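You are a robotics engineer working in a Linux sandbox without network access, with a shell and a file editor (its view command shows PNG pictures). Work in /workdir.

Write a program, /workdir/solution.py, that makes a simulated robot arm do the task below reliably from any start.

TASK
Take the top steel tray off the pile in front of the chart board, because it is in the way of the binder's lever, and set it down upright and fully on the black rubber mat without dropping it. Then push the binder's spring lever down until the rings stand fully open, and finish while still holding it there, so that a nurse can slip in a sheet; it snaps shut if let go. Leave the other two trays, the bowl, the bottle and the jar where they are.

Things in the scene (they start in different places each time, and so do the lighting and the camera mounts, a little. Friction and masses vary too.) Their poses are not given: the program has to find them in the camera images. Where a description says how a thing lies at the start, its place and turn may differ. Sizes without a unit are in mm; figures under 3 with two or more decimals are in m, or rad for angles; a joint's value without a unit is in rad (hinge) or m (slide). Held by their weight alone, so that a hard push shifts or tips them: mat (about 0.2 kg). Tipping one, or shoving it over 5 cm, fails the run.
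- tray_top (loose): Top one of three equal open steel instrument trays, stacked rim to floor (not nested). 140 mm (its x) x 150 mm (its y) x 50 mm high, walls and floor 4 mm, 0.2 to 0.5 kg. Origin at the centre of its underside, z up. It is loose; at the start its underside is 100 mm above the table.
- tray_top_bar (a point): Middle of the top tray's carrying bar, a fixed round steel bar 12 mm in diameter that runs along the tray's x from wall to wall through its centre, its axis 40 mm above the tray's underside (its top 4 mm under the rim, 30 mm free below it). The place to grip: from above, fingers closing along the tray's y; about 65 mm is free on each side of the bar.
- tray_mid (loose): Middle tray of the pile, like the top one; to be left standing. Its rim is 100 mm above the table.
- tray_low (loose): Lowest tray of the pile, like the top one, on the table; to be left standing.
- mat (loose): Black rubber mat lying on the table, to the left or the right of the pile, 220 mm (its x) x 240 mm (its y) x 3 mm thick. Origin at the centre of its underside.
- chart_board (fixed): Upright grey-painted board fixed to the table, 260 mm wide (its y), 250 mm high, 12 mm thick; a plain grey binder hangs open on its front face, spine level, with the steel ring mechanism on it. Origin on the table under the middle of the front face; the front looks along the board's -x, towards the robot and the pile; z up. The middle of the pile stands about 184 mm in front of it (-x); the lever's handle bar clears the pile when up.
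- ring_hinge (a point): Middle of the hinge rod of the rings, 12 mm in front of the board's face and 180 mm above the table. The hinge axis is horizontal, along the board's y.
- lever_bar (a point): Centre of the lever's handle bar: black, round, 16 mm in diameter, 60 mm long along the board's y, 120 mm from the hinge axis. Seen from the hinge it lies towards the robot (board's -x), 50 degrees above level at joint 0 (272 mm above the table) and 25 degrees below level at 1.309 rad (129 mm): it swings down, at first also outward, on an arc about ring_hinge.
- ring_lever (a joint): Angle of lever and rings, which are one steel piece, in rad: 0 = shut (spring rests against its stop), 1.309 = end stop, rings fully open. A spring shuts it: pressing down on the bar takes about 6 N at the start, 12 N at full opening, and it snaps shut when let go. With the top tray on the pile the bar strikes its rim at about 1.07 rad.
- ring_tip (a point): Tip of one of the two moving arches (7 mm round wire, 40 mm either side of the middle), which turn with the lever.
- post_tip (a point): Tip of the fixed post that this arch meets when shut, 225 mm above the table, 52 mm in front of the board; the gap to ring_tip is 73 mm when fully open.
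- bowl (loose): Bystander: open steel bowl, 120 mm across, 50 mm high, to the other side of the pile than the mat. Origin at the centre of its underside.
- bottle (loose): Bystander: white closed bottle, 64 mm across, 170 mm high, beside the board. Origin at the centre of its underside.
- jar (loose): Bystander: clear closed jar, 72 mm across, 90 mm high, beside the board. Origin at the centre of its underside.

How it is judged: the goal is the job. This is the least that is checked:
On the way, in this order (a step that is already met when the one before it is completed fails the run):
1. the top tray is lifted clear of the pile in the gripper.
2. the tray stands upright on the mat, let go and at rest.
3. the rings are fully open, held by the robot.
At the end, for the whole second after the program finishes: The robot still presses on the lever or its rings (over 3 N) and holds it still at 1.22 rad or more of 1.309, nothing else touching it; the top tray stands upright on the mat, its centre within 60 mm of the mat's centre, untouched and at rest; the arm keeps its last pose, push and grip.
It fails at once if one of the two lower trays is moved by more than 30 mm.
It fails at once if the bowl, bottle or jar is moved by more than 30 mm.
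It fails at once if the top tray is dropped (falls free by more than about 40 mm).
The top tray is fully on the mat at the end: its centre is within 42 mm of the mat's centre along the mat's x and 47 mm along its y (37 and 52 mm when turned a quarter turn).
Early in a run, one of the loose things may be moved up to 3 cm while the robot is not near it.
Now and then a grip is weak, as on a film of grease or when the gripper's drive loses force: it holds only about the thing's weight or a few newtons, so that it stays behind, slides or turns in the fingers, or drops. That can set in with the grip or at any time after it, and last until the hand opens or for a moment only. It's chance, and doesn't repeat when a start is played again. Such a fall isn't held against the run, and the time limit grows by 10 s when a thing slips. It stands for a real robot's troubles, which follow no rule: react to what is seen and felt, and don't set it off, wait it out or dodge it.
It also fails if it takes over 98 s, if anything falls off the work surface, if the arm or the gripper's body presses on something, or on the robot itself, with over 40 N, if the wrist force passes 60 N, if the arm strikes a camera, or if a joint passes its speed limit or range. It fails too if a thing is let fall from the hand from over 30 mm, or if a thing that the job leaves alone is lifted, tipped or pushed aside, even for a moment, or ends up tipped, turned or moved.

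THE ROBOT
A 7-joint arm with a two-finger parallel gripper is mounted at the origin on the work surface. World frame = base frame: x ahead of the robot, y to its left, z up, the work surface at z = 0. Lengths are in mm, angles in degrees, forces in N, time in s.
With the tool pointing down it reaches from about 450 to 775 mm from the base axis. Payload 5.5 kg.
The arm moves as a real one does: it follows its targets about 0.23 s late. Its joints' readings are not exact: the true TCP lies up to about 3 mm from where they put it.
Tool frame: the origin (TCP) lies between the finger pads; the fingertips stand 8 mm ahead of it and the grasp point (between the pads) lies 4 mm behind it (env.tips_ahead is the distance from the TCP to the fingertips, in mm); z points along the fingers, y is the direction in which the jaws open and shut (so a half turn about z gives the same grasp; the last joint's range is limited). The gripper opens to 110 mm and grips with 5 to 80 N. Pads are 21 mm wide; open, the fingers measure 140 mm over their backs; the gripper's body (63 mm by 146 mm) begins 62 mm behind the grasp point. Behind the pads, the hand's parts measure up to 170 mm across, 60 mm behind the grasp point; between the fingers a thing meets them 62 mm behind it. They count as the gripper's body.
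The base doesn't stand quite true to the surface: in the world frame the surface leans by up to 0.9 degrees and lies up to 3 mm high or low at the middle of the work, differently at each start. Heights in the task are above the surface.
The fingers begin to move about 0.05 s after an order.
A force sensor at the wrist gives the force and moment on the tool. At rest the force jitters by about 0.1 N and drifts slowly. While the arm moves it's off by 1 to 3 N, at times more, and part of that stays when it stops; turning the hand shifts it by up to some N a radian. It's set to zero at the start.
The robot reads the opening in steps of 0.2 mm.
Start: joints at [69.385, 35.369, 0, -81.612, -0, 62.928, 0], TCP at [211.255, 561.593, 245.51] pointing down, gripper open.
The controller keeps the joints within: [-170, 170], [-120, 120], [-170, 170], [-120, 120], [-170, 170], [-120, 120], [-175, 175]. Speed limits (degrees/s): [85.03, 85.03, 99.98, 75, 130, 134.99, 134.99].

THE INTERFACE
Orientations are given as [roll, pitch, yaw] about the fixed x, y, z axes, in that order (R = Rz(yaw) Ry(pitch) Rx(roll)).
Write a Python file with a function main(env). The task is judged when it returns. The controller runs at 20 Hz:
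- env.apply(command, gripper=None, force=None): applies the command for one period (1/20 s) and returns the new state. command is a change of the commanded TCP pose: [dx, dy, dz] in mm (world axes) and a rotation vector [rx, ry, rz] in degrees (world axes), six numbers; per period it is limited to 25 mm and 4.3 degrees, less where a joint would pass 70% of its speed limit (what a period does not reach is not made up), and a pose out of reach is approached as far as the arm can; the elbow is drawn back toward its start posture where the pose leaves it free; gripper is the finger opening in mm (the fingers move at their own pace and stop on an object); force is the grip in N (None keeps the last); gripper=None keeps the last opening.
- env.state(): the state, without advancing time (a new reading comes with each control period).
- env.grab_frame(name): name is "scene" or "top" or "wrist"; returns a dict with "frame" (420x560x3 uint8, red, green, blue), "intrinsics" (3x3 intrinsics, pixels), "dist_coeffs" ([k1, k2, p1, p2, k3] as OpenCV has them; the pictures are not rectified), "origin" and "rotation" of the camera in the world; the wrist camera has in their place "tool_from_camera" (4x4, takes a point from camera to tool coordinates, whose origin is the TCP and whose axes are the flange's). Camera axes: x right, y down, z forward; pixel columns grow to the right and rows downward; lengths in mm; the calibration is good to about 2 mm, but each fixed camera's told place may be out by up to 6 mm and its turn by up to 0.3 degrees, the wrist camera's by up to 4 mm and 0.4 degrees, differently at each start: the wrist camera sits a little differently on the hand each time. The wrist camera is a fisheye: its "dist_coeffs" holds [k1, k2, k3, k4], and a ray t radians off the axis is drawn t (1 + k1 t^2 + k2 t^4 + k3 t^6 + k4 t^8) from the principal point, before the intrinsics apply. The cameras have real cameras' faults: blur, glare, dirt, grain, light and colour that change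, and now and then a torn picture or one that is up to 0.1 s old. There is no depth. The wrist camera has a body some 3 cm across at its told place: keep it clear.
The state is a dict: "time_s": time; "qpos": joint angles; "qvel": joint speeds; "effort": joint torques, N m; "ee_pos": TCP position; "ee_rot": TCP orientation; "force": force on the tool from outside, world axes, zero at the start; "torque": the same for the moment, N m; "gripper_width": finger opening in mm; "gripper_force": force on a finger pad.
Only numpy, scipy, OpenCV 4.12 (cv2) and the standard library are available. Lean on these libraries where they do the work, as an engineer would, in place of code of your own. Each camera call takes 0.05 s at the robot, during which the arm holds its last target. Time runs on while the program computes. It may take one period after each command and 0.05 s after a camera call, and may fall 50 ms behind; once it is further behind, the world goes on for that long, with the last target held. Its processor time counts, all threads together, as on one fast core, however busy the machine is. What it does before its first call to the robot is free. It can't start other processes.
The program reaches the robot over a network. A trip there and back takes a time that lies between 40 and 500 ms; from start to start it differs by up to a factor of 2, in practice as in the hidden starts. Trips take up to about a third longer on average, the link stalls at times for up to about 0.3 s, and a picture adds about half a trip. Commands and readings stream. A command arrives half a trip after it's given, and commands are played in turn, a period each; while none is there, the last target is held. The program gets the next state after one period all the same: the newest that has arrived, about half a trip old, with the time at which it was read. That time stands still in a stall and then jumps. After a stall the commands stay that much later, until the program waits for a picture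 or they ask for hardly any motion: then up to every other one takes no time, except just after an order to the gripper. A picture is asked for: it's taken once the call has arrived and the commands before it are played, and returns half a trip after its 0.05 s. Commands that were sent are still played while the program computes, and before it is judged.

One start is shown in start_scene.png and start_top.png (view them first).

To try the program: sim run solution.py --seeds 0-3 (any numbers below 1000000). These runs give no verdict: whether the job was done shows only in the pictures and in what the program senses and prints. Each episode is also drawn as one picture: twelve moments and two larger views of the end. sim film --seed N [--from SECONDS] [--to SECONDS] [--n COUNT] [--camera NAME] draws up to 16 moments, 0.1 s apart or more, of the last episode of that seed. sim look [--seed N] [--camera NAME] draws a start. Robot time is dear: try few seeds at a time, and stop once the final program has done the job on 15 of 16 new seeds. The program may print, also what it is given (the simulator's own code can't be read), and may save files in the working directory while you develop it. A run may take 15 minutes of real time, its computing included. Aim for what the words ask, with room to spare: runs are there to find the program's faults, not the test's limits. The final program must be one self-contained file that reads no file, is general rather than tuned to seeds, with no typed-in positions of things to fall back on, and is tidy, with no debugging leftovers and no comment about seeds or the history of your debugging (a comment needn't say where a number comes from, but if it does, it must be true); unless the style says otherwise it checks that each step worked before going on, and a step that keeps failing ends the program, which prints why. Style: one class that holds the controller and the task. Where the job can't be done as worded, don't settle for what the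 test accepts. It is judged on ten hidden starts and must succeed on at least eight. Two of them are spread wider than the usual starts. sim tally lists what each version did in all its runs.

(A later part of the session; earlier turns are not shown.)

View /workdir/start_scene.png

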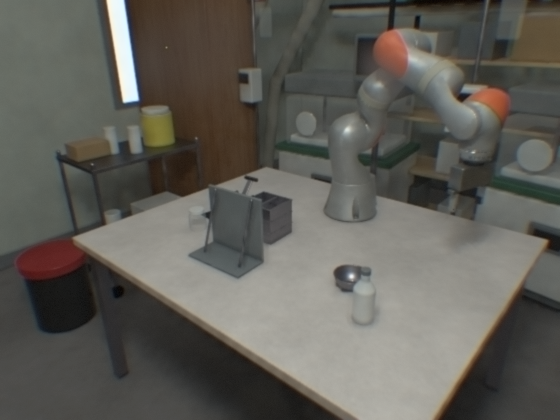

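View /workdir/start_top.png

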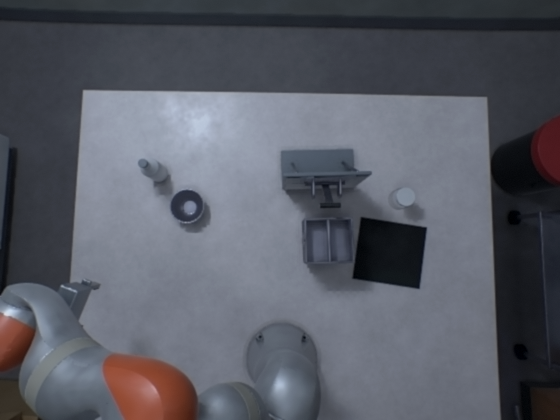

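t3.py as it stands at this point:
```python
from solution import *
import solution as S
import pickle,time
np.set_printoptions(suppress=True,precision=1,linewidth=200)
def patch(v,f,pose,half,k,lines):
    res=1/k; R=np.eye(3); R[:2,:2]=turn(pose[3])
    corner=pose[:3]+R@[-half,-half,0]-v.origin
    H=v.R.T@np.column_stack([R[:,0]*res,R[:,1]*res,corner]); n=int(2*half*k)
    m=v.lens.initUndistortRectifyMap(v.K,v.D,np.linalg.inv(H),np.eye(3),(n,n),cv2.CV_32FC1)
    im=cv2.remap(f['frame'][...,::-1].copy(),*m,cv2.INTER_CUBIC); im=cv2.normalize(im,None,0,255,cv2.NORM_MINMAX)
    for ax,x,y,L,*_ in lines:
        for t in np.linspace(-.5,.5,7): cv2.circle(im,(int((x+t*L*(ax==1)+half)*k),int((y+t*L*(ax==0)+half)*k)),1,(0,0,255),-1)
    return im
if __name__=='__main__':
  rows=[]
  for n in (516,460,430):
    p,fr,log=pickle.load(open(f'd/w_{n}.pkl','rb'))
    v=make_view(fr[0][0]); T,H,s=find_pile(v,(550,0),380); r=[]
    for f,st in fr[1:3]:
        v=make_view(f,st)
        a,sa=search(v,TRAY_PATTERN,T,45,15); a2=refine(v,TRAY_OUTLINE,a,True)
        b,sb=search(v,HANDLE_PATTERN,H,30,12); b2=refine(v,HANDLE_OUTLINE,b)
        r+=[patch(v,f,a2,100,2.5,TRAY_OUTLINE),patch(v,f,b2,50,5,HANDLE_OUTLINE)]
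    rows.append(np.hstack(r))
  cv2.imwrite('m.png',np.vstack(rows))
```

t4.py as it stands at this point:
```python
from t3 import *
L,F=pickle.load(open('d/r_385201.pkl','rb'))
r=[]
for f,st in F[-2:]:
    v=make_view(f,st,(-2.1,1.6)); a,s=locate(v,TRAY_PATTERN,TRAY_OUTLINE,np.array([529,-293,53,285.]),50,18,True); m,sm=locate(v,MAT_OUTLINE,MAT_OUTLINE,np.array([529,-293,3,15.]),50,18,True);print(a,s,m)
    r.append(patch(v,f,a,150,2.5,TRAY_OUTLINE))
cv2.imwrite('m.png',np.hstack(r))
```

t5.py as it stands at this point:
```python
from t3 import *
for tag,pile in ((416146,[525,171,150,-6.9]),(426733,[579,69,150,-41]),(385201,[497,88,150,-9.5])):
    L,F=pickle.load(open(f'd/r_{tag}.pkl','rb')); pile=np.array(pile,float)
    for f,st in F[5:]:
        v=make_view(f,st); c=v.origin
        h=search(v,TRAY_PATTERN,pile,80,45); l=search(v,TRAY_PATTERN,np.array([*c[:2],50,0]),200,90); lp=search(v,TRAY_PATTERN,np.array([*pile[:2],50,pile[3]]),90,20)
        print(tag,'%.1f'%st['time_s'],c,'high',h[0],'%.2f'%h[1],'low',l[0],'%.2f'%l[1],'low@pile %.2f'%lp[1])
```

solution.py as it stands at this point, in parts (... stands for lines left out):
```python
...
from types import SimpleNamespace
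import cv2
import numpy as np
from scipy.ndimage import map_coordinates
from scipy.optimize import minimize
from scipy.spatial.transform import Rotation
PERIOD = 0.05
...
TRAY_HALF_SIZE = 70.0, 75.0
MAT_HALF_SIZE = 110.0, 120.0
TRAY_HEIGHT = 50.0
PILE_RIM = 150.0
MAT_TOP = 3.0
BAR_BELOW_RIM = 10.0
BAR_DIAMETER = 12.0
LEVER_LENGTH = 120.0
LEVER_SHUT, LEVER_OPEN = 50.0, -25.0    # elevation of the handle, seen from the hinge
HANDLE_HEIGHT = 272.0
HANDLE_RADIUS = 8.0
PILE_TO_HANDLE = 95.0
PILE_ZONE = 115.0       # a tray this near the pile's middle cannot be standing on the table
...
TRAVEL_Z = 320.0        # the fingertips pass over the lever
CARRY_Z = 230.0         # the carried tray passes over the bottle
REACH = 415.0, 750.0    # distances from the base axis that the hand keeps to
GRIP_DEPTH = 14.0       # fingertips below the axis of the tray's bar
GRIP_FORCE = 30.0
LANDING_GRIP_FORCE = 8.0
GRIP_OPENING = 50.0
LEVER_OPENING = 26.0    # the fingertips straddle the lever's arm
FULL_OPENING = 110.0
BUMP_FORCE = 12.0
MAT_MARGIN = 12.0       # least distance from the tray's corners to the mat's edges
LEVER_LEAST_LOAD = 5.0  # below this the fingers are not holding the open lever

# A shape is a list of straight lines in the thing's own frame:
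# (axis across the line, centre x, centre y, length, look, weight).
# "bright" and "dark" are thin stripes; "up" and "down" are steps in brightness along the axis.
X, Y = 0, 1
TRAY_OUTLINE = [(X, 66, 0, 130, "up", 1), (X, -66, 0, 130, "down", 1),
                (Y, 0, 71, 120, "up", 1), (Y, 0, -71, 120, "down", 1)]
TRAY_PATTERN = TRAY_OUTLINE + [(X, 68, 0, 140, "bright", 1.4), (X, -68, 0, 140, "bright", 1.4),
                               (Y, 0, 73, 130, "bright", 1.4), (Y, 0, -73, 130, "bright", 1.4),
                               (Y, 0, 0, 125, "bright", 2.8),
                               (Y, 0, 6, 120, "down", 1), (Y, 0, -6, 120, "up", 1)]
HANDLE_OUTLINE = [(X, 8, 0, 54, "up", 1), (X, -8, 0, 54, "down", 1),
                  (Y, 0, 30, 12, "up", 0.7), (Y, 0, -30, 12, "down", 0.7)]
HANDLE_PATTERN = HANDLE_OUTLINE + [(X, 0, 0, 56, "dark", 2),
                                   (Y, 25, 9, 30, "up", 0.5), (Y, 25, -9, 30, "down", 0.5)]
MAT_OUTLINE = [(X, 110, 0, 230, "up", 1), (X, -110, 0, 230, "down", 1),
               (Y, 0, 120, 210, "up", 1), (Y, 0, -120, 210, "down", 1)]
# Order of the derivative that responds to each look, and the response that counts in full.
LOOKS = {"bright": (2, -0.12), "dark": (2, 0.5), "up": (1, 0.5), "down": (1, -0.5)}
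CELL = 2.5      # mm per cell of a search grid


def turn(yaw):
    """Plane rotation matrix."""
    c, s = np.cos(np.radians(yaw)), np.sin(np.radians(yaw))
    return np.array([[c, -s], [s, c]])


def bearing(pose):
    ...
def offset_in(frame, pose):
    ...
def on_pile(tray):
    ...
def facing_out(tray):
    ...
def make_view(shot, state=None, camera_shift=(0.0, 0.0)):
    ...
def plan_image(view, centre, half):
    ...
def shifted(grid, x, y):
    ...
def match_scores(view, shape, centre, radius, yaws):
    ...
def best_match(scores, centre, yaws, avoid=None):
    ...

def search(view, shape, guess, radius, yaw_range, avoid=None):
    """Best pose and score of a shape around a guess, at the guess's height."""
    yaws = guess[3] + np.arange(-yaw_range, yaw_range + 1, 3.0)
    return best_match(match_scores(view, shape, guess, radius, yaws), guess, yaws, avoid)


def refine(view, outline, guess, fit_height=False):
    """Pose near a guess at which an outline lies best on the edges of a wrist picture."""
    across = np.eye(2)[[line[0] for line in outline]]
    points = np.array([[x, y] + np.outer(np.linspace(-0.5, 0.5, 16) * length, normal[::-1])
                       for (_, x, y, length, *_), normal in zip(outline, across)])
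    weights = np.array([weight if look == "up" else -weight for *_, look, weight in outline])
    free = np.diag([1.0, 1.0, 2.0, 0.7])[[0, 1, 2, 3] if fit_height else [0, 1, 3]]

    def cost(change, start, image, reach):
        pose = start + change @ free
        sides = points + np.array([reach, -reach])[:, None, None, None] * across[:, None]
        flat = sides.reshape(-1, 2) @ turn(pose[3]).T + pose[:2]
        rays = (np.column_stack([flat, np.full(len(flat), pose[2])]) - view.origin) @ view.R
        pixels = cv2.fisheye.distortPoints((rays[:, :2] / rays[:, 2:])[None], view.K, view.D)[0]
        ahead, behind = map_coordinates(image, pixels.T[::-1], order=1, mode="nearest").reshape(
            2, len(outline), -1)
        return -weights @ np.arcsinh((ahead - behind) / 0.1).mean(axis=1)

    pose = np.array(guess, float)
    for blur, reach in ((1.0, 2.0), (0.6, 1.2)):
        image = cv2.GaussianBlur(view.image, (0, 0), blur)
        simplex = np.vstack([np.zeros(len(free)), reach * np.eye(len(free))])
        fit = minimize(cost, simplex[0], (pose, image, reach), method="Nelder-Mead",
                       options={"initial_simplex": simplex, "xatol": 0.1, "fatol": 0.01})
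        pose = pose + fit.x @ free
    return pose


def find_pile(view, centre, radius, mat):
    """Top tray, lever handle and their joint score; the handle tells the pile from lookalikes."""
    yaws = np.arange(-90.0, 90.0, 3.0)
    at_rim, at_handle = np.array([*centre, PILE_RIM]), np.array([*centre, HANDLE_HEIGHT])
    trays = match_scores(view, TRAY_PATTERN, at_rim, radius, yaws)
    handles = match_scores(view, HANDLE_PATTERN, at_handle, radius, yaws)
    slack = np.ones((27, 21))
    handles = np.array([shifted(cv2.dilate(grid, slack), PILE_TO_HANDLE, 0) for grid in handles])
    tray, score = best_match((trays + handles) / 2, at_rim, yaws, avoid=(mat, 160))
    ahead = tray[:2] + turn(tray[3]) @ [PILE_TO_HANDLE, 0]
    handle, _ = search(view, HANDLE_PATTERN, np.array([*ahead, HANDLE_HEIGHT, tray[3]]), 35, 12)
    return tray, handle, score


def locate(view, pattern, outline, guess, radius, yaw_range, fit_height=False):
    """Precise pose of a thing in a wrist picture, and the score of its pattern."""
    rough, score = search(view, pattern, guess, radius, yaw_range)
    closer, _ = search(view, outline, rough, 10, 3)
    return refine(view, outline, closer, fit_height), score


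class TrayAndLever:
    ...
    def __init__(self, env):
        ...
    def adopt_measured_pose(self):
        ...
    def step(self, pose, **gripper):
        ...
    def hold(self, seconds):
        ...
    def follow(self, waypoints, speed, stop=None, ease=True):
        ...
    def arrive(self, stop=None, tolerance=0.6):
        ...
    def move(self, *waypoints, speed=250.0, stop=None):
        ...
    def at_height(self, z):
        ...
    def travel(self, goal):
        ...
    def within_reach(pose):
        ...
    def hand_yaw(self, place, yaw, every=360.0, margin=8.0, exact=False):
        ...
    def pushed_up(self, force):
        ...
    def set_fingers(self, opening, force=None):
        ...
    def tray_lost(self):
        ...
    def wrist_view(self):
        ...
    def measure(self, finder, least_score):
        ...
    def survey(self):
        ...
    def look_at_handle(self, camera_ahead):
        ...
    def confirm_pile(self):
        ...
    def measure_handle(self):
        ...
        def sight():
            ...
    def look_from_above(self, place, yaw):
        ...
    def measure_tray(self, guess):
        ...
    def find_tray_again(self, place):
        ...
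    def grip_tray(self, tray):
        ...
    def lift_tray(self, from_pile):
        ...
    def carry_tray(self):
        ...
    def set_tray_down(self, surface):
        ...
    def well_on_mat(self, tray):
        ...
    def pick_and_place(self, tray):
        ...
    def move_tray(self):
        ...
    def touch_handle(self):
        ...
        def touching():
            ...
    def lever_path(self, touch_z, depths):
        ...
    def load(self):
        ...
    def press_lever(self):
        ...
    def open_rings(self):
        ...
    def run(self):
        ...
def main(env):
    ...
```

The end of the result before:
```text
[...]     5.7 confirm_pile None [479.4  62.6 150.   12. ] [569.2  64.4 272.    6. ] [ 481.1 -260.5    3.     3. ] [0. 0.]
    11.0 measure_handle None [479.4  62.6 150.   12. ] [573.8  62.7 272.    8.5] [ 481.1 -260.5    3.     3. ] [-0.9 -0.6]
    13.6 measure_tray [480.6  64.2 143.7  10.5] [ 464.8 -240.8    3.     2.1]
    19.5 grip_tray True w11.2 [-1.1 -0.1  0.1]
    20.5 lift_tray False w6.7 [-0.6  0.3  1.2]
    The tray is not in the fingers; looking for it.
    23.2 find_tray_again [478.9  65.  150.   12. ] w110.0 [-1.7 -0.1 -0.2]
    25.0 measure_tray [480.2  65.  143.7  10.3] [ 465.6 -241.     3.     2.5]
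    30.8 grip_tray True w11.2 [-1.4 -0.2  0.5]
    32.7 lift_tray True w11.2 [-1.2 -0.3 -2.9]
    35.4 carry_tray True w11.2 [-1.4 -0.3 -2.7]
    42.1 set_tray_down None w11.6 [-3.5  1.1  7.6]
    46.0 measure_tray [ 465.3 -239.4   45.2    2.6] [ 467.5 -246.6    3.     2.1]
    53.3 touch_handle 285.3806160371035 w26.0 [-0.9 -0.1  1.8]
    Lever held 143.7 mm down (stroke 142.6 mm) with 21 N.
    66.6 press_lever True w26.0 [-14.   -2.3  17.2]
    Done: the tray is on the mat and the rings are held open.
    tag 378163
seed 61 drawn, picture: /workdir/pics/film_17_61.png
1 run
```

```bash
cd /workdir; cat > t4.py <<'E'
from t3 import *
r=[]
for tag,g,sh in ((398247,[413.9,120.5,150,21],(2.8,-1.1)),(378163,[479.4,62.6,150,12],(-.9,-.6))):
  L,F=pickle.load(open(f'd/r_{tag}.pkl','rb')); row=[]
  for f,st in F[2:10]:
    v=make_view(f,st,sh); a,s=locate(v,TRAY_PATTERN,TRAY_OUTLINE,np.array(g),50,18,True); print(st['time_s'],v.origin,a,round(s,2))
    row.append(patch(v,f,a,100,2.5,TRAY_OUTLINE))
  r.append(np.hstack([row[i] for i in (0,2,4,5)]))
cv2.imwrite('m.png',np.vstack(r))
E
python3 t4.py
```

View /workdir/m.png

```text
5.4333 [482.3 125.3 449.5] [411.4 117.1 150.1  21. ] 0.52
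5.4333 [482.3 125.3 449.5] [411.4 117.1 150.1  21. ] 0.53
10.9333 [468.8 171.7 449.5] [414.7 116.5 153.1  20.8] 0.44
10.9333 [468.8 171.7 449.5] [414.8 116.6 153.6  20.7] 0.44
13.6333 [390.6 128.3 449.5] [412.6 113.1 149.6  19.3] 0.39
13.6333 [390.6 128.3 449.5] [412.7 112.8 149.2  19.1] 0.4
13.6333 [390.6 128.3 449.5] [412.6 113.1 149.7  19.3] 0.4
13.6333 [390.6 128.3 449.5] [412.5 113.  149.7  19.2] 0.39
5.65 [550.1  42.2 449.5] [478.8  64.1 143.9  10.7] 0.65
5.65 [550.1  42.2 449.5] [478.7  64.1 143.9  10.7] 0.65
10.975 [539.2  66.6 449.5] [479.5  61.1 156.9  10.7] 0.5
10.975 [539.2  66.6 449.5] [479.3  60.9 156.9  10.8] 0.51
13.575 [454.1  72.1 449.5] [480.6  64.3 143.7  10.5] 0.68
13.575 [454.1  72.1 449.5] [480.6  64.2 143.6  10.5] 0.68
23.2167 [454.8  72.  449.5] [479.4  65.3 143.8  10.4] 0.69
25.025 [453.5  73.8 449.5] [480.2  65.  143.7  10.4] 0.68
```

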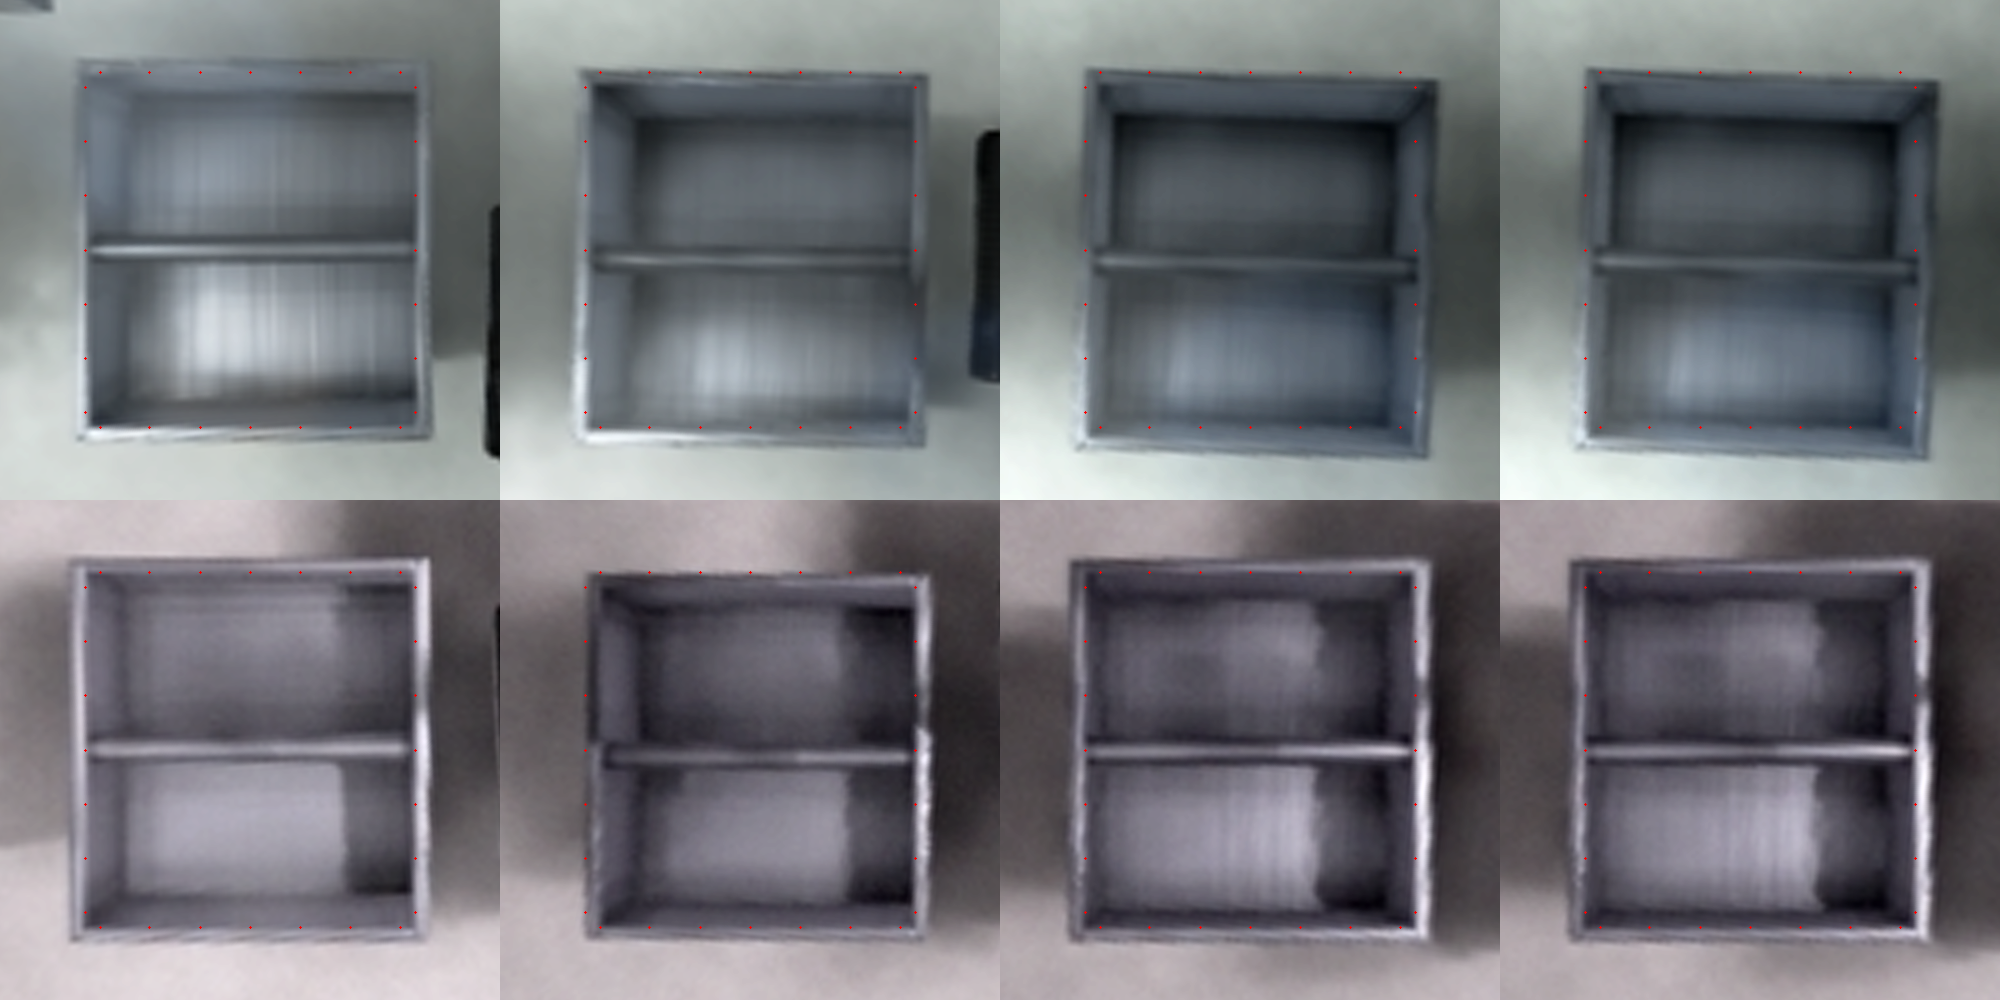

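```bash
cd /workdir; cat > t8.py <<'E'
from t3 import *
runs={395132:289.85,393783:286.9,385201:288.1,381928:285.7,390089:290.15,416146:286.6,426733:287.8,389255:288.15,380002:290.6,378163:285.4,398247:np.nan}
def groups(F):
    out=[]
    for f,st in F[1:]:
        if out and out[-1][-1][1]['time_s']==st['time_s']: out[-1].append((f,st))
        else: out.append([(f,st)])
    return out
if __name__=='__main__':
  for tag,tz in runs.items():
    L,F=pickle.load(open(f'd/r_{tag}.pkl','rb')); G=groups(F)
    if tag==380002: G=G[1:]
    v=make_view(*G[0][-1]); T,H,s=find_pile(v,v.origin[:2]-[80,0],250,np.zeros(4))
    r=[];zs=[]
    for g in G[:3]:
        v=make_view(*g[-1]); h,s=locate(v,HANDLE_PATTERN,HANDLE_OUTLINE,H,20,12); r.append((v.origin,h,s)); zs.append(refine(v,HANDLE_OUTLINE,h,True)[2]-272)
    (o1,h1,_),(o2,h2,_)=r[1:]
    d1=(h1[:2]-o1[:2])/(272-o1[2]); d2=(h2[:2]-o2[:2])/(272-o2[2]); dz=(h2-h1)[:2]@(d1-d2)/((d1-d2)@(d1-d2))
    print(tag,'true %.1f tri %.1f'%(tz-288,dz),'size',np.array(zs),'scores',np.array([x[2] for x in r])*100)
E
python3 t8.py
```

```text
395132 true 1.9 tri 6.5 size [3.4 2.4 7.7] scores [91.7 89.7 68.5]
393783 true -1.1 tri 3.0 size [ 1.1 -1.   4.7] scores [91.5 88.5 64.4]
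385201 true 0.1 tri 3.5 size [ 1.1  0.3 -1.9] scores [92.2 91.3 68.3]
381928 true -2.3 tri 2.0 size [ 2. -3.  0.] scores [80.8 85.6 79.9]
390089 true 2.1 tri 2.2 size [-0.7 -0.1  2.2] scores [92.1 94.4 58.7]
416146 true -1.4 tri 3.2 size [ 0.6 -0.7  3. ] scores [93.1 92.7 76.4]
426733 true -0.2 tri 4.0 size [ 2.   0.9 -1.2] scores [82.7 88.6 81.8]
389255 true 0.1 tri 0.5 size [-0.5 -2.2 -1. ] scores [92.  91.2 85.4]
380002 true 2.6 tri 6.6 size [4.1 3.2 2.6] scores [82.3 90.3 79.9]
378163 true -2.6 tri -1.6 size [ 0.5 -2.2  1.3] scores [76.7 70.2 77.3]
398247 true nan tri 2.3 size [ 0.5 -1.8  2.5] scores [76.3 68.9 55.8]
```

```bash
cd /workdir; python3 - <<'E'
s=open('solution.py').read()
def rep(a,b):
    global s
    assert a in s,a
    s=s.replace(a,b)
a=s.index('# A shape is a list'); b=s.index('# Order of the derivative')
s=s[:a]+'''# A shape is a list of straight lines in the thing's own frame:
# (axis across the line, centre x, centre y, length, look, weight).
# "bright" and "dark" are thin stripes; "up" and "down" are steps in brightness along the
# axis, "step" is either.  Patterns serve to find a thing, outlines to measure it.
X, Y = 0, 1
TRAY_INNER_EDGES = [(X, 66, 0, 130, "up", 1), (X, -66, 0, 130, "down", 1),
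                    (Y, 0, 71, 120, "up", 1), (Y, 0, -71, 120, "down", 1)]
TRAY_OUTER_EDGES = [(X, 70, 0, 140, "step", 1), (X, -70, 0, 140, "step", 1),
                    (Y, 0, 75, 130, "step", 1), (Y, 0, -75, 130, "step", 1)]
TRAY_OUTLINE = TRAY_INNER_EDGES + TRAY_OUTER_EDGES + [
    (Y, 0, 4.5, 120, "down", 0.7), (Y, 0, -4.5, 120, "up", 0.7)]
TRAY_PATTERN = TRAY_INNER_EDGES + [
    (X, 68, 0, 140, "bright", 1.4), (X, -68, 0, 140, "bright", 1.4),
    (Y, 0, 73, 130, "bright", 1.4), (Y, 0, -73, 130, "bright", 1.4),
    (Y, 0, 0, 125, "bright", 2.8), (Y, 0, 6, 120, "down", 1), (Y, 0, -6, 120, "up", 1)]
HANDLE_OUTLINE = [(X, 8, 0, 54, "up", 1), (X, -8, 0, 54, "down", 1),
                  (Y, 0, 30, 12, "up", 0.7), (Y, 0, -30, 12, "down", 0.7)]
HANDLE_PATTERN = HANDLE_OUTLINE + [
    (X, 0, 0, 56, "dark", 2), (Y, 25, 9, 30, "up", 0.5), (Y, 25, -9, 30, "down", 0.5)]
MAT_OUTLINE = [(X, 110, 0, 230, "up", 1), (X, -110, 0, 230, "down", 1),
               (Y, 0, 120, 210, "up", 1), (Y, 0, -120, 210, "down", 1)]
'''+s[b:]
a=s.index('def refine('); b=s.index('def find_pile(')
s=s[:a]+'''def refine(view, outline, guess, fit_height=False):
    """Pose near a guess at which an outline lies best on a wrist picture, and its contrast."""
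    across = np.eye(2)[[line[0] for line in outline]]
    points = np.array([[x, y] + np.outer(np.linspace(-0.5, 0.5, 16) * length, normal[::-1])
                       for (_, x, y, length, *_), normal in zip(outline, across)])
    sides = (points + np.array([1.2, -1.2])[:, None, None, None] * across[:, None]).reshape(-1, 2)
    signs = np.array([{"up": 1, "down": -1, "step": 0}[line[4]] for line in outline])[:, None]
    weights = [line[5] for line in outline]
    image = cv2.GaussianBlur(view.image, (0, 0), 0.6)

    def cost(change):
        pose = guess + change
        flat = sides @ turn(pose[3]).T + pose[:2]
        rays = (np.column_stack([flat, np.full(len(flat), pose[2])]) - view.origin) @ view.R
        pixels = cv2.fisheye.distortPoints((rays[:, :2] / rays[:, 2:])[None], view.K, view.D)[0]
        values = map_coordinates(image, pixels.T[::-1], order=1, mode="nearest")
        rise = np.arcsinh(np.subtract(*values.reshape(2, len(outline), -1)) / 0.1)
        return -np.average(np.where(signs, signs * rise, abs(rise)).mean(axis=1), weights=weights)

    # Parallel edges make for several optima, so the simplex starts from the best of a grid.
    axes, steps = turn(guess[3]), np.arange(-10.5, 11, 1.5)
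    start = min(([*axes @ [x, y], 0, yaw] for x in steps for y in steps for yaw in (-2.5, 0, 2.5)),
                key=cost)
    free = np.diag([1.0, 1.0, 2.0, 0.7])[[0, 1, 2, 3] if fit_height else [0, 1, 3]]
    simplex = np.vstack([np.zeros(len(free)), 1.2 * np.eye(len(free))])
    fit = minimize(lambda amounts: cost(start + amounts @ free), simplex[0], method="Nelder-Mead",
                   options={"initial_simplex": simplex, "xatol": 0.1, "fatol": 0.002})
    return guess + start + fit.x @ free, -fit.fun


'''+s[b:]
rep('''    closer, _ = search(view, outline, rough, 10, 3)
    return refine(view, outline, closer, fit_height), score
''','''    return refine(view, outline, rough, fit_height)[0], score
''')
open('solution.py','w').write(s)
E
cat > t9.py <<'E'
from t8 import *
ims=[]
for tag,tz in runs.items():
    L,F=pickle.load(open(f'd/r_{tag}.pkl','rb')); G=groups(F)
    if tag==380002: G=G[1:]
    v=make_view(*G[0][-1]); T,H,s=find_pile(v,v.origin[:2]-[80,0],250,np.zeros(4))
    hs=[locate(make_view(*g[-1]),HANDLE_PATTERN,HANDLE_OUTLINE,H,20,12,True)[0] for g in G[:2]]; H=np.mean(hs,0)
    sh=turn(-G[1][0][1]['ee_rot'][2])@(H-hs[1])[:2]*[1,-1]; T[2]=H[2]-122
    print(tag,'z err %.1f'%(H[2]-272-tz+288),sh)
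    for k,g in enumerate(G[:3]+G[-1:]):
        v=make_view(*g[-1],sh); t=time.time(); gs=T if k<3 or tag==398247 else np.array([*(g[0][1]['ee_pos'][:2]-turn(g[0][1]['ee_rot'][2])@[60,0]),T[2]-97,g[0][1]['ee_rot'][2]])
        r,s=search(v,TRAY_PATTERN,gs,50,18); a,c=refine(v,TRAY_OUTLINE,r); t=time.time()-t
        fl=[refine(v,TRAY_OUTLINE,search(v,TRAY_PATTERN,gs+[0,0,dz,0],50,18)[0])[1] for dz in (-50,50)]
        print('   ',a,(a-r),(a-gs)[:2] if k==3 else '','score %.2f contrast %.2f false %.2f %.2f t %.2f'%(s,c,*fl,t))
        if k>=2: ims.append(patch(v,g[-1][0],a,90,1.8,TRAY_OUTLINE))
ims+=[ims[0]*0]*2
cv2.imwrite('m.png',np.vstack([np.hstack(ims[i:i+6]) for i in range(0,24,6)]))
E
python3 t9.py
```

View /workdir/m.png

```text
395132 z err 0.8 [-1.3  1.8]
    [514.5 -24.2 152.7 -12.8] [ 1.3 -1.3  0.  -0.8]  score 0.81 contrast 0.84 false 0.45 0.44 t 0.06
    [515.6 -23.8 152.7 -13.4] [ 2.2 -0.7  0.   1.6]  score 0.78 contrast 0.99 false 0.60 0.52 t 0.06
    [515.3 -25.6 152.7 -13. ] [ 0.1  0.2  0.  -1. ]  score 0.83 contrast 0.89 false 0.40 0.47 t 0.05
    [411.6 371.6  55.7  -9.6] [-0.6  0.6  0.  -0.1] [-0.6  0.6] score 0.80 contrast 1.07 false 0.75 1.05 t 0.05
393783 z err 1.2 [-0.9 -2.4]
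    [471.3 -67.  150.1   8.6] [ 0.8  0.3  0.  -0.4]  score 0.77 contrast 1.12 false 0.37 0.52 t 0.06
    [471.2 -67.5 150.1   9.7] [ 0.7 -0.2  0.   0.7]  score 0.77 contrast 1.06 false 0.60 0.49 t 0.06
    [471.9 -66.5 150.1   8.7] [ 1.3  0.8  0.  -0.3]  score 0.74 contrast 1.04 false 0.33 0.60 t 0.06
    [ 555.1 -332.8   53.1  -10.3] [-0.1 -0.5  0.  -0. ] [0.3 1.9] score 0.63 contrast 1.14 false 0.99 1.12 t 0.06
385201 z err 0.7 [-2.1  1.8]
    [490.4  87.6 150.8  -8.3] [-11.1   0.9   0.    0.7]  score 0.75 contrast 1.05 false 0.52 0.59 t 0.05
    [491.8  91.1 150.8  -9.2] [-8.  -0.9  0.  -0.2]  score 0.77 contrast 1.21 false 0.32 0.61 t 0.05
    [491.3  89.4 150.8  -8.8] [ 6.7 -2.5  0.   0.2]  score 0.84 contrast 1.22 false 0.55 0.50 t 0.05
    [ 530.5 -286.3   53.8  -75.3] [ 0.   1.1  0.  -0.1] [1.1 6.5] score 0.65 contrast 1.22 false 0.81 1.04 t 0.06
381928 z err 1.6 [0.8 0.5]
    [474.8 -93.6 149.3  22.8] [ 1.3 -0.6  0.  -1.2]  score 0.66 contrast 0.99 false 0.37 0.57 t 0.06
    [474.9 -93.8 149.3  23.4] [ 1.3 -1.   0.   2.4]  score 0.59 contrast 0.99 false 0.81 0.57 t 0.06
    [475.1 -93.6 149.3  23. ] [-0.7 -1.5  0.  -1. ]  score 0.81 contrast 1.07 false 0.86 0.48 t 0.06
    [338.  283.4  52.3  98.3] [ 0.4 -0.2  0.  -0.1] [ 0.4 -0.2] score 0.69 contrast 1.40 false 0.67 1.12 t 0.06
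390089 z err -2.6 [1.6 0.7]
    [498.2 -35.4 149.5 -10.7] [0.7 1.8 0.  1.3]  score 0.74 contrast 0.95 false 0.41 0.56 t 0.06
    [499.8 -31.1 149.5 -11.3] [1.8 3.7 0.  0.7]  score 0.56 contrast 0.95 false 0.39 0.60 t 0.06
    [499.4 -33.7 149.5 -11.1] [ 1.9  3.6  0.  -2.1]  score 0.57 contrast 0.91 false 0.77 0.54 t 0.06
    [ 400.4 -327.3   52.5 -111.8] [ 0.4  1.2  0.  -0.2] [-0.5 -1.1] score 0.82 contrast 1.34 false 0.70 1.13 t 0.06
416146 z err 0.7 [-0.2 -0.3]
    [523.8 169.7 149.3  -6.4] [ 8.   0.1  0.  -0.4]  score 0.74 contrast 1.10 false 0.40 0.56 t 0.06
    [524.7 173.4 149.3  -7. ] [0.8 0.  0.  2. ]  score 0.72 contrast 1.08 false 0.57 0.66 t 0.06
    [525.  171.3 149.3  -6.8] [ 1.8  2.4  0.  -0.8]  score 0.74 contrast 1.01 false 0.36 0.62 t 0.06
    [ 490.9 -299.2   52.3  -94.4] [-0.1  0.3  0.  -0.2] [2.4 0.1] score 0.69 contrast 1.20 false 0.70 1.15 t 0.06
426733 z err 1.7 [1.8 1. ]
    [577.7  68.5 151.5 -41.1] [-0.3  1.5  0.  -2.1]  score 0.56 contrast 1.19 false 0.53 0.76 t 0.06
    [580.   71.  151.5 -41.5] [ 0.6 -1.4  0.   0.5]  score 0.65 contrast 1.14 false 0.48 0.75 t 0.06
    [579.   69.7 151.5 -41. ] [-0.6  0.8  0.   1. ]  score 0.84 contrast 1.10 false 0.41 0.44 t 0.06
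    [ 371.9 -259.3   54.5  101.2] [ 0.1 -1.   0.   0.1] [-2.8  0.9] score 0.82 contrast 1.35 false 0.82 1.28 t 0.06
389255 z err -1.5 [-0.2 -0.1]
    [422.7 -61.1 148.6 -14.5] [0.8 0.  0.  0.5]  score 0.80 contrast 1.17 false 0.43 0.59 t 0.06
    [422.5 -57.4 148.6 -14.8] [ 1.7 -1.8  0.   0.2]  score 0.80 contrast 1.26 false 0.48 0.59 t 0.06
    [422.4 -59.6 148.6 -14.4] [-5.   0.4  0.   0.6]  score 0.78 contrast 1.14 false 0.50 0.53 t 0.06
    [ 335.  -406.8   51.6 -118.3] [-0.4 -0.8  0.  -0.3] [3.  0.3] score 0.70 contrast 1.03 false 0.64 1.07 t 0.06
380002 z err 1.1 [2.5 2.6]
    [476.1 108.  153.7 -13. ] [-0.7  2.5  0.   2. ]  score 0.69 contrast 0.86 false 0.49 0.47 t 0.06
    [473.6 107.5 153.7 -13.3] [-6.2  0.2  0.   1.7]  score 0.69 contrast 0.70 false 0.45 0.52 t 0.06
    [477.9 108.  153.7 -13.4] [ 0.8  0.1  0.  -1.4]  score 0.75 contrast 0.92 false 0.39 0.59 t 0.06
    [ 362.8 -450.6   56.7  -90.2] [ 1.9 -0.9  0.   0.1] [1.9 1.5] score 0.57 contrast 1.19 false 0.51 1.45 t 0.06
378163 z err 1.7 [-1.1 -0.6]
    [480.3  63.4 149.1  11. ] [-1.   0.9  0.  -1. ]  score 0.65 contrast 1.18 false 0.47 0.64 t 0.06
    [480.1  63.8 149.1  11.1] [ 1.7 -0.6  0.  -0.9]  score 0.52 contrast 1.00 false 0.75 0.49 t 0.06
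    [480.1  64.1 149.1  10.4] [-0.6 -0.8  0.  -1.6]  score 0.69 contrast 1.14 false 0.57 0.50 t 0.06
    [ 465.4 -239.    52.1    2.4] [ 0.4 -0.6  0.  -0. ] [0.3 1.9] score 0.65 contrast 1.29 false 0.92 0.87 t 0.06
398247 z err nan [ 2.7 -1. ]
    [412.9 114.8 149.4  20.1] [ 1.6 -1.8  0.  -0.9]  score 0.53 contrast 0.63 false 0.39 0.45 t 0.06
    [412.6 118.4 149.4  21.7] [-0.1 -1.4  0.   0.7]  score 0.46 contrast 0.64 false 0.31 0.30 t 0.06
    [412.2 118.3 149.4  21.6] [3.4 2.4 0.  3.6]  score 0.40 contrast 0.50 false 0.52 0.30 t 0.06
    [412.4 117.5 149.4  21.7] [1.1 0.9 0.  0.7] [-0.3 -2.3] score 0.39 contrast 0.57 false 0.52 0.36 t 0.06
```

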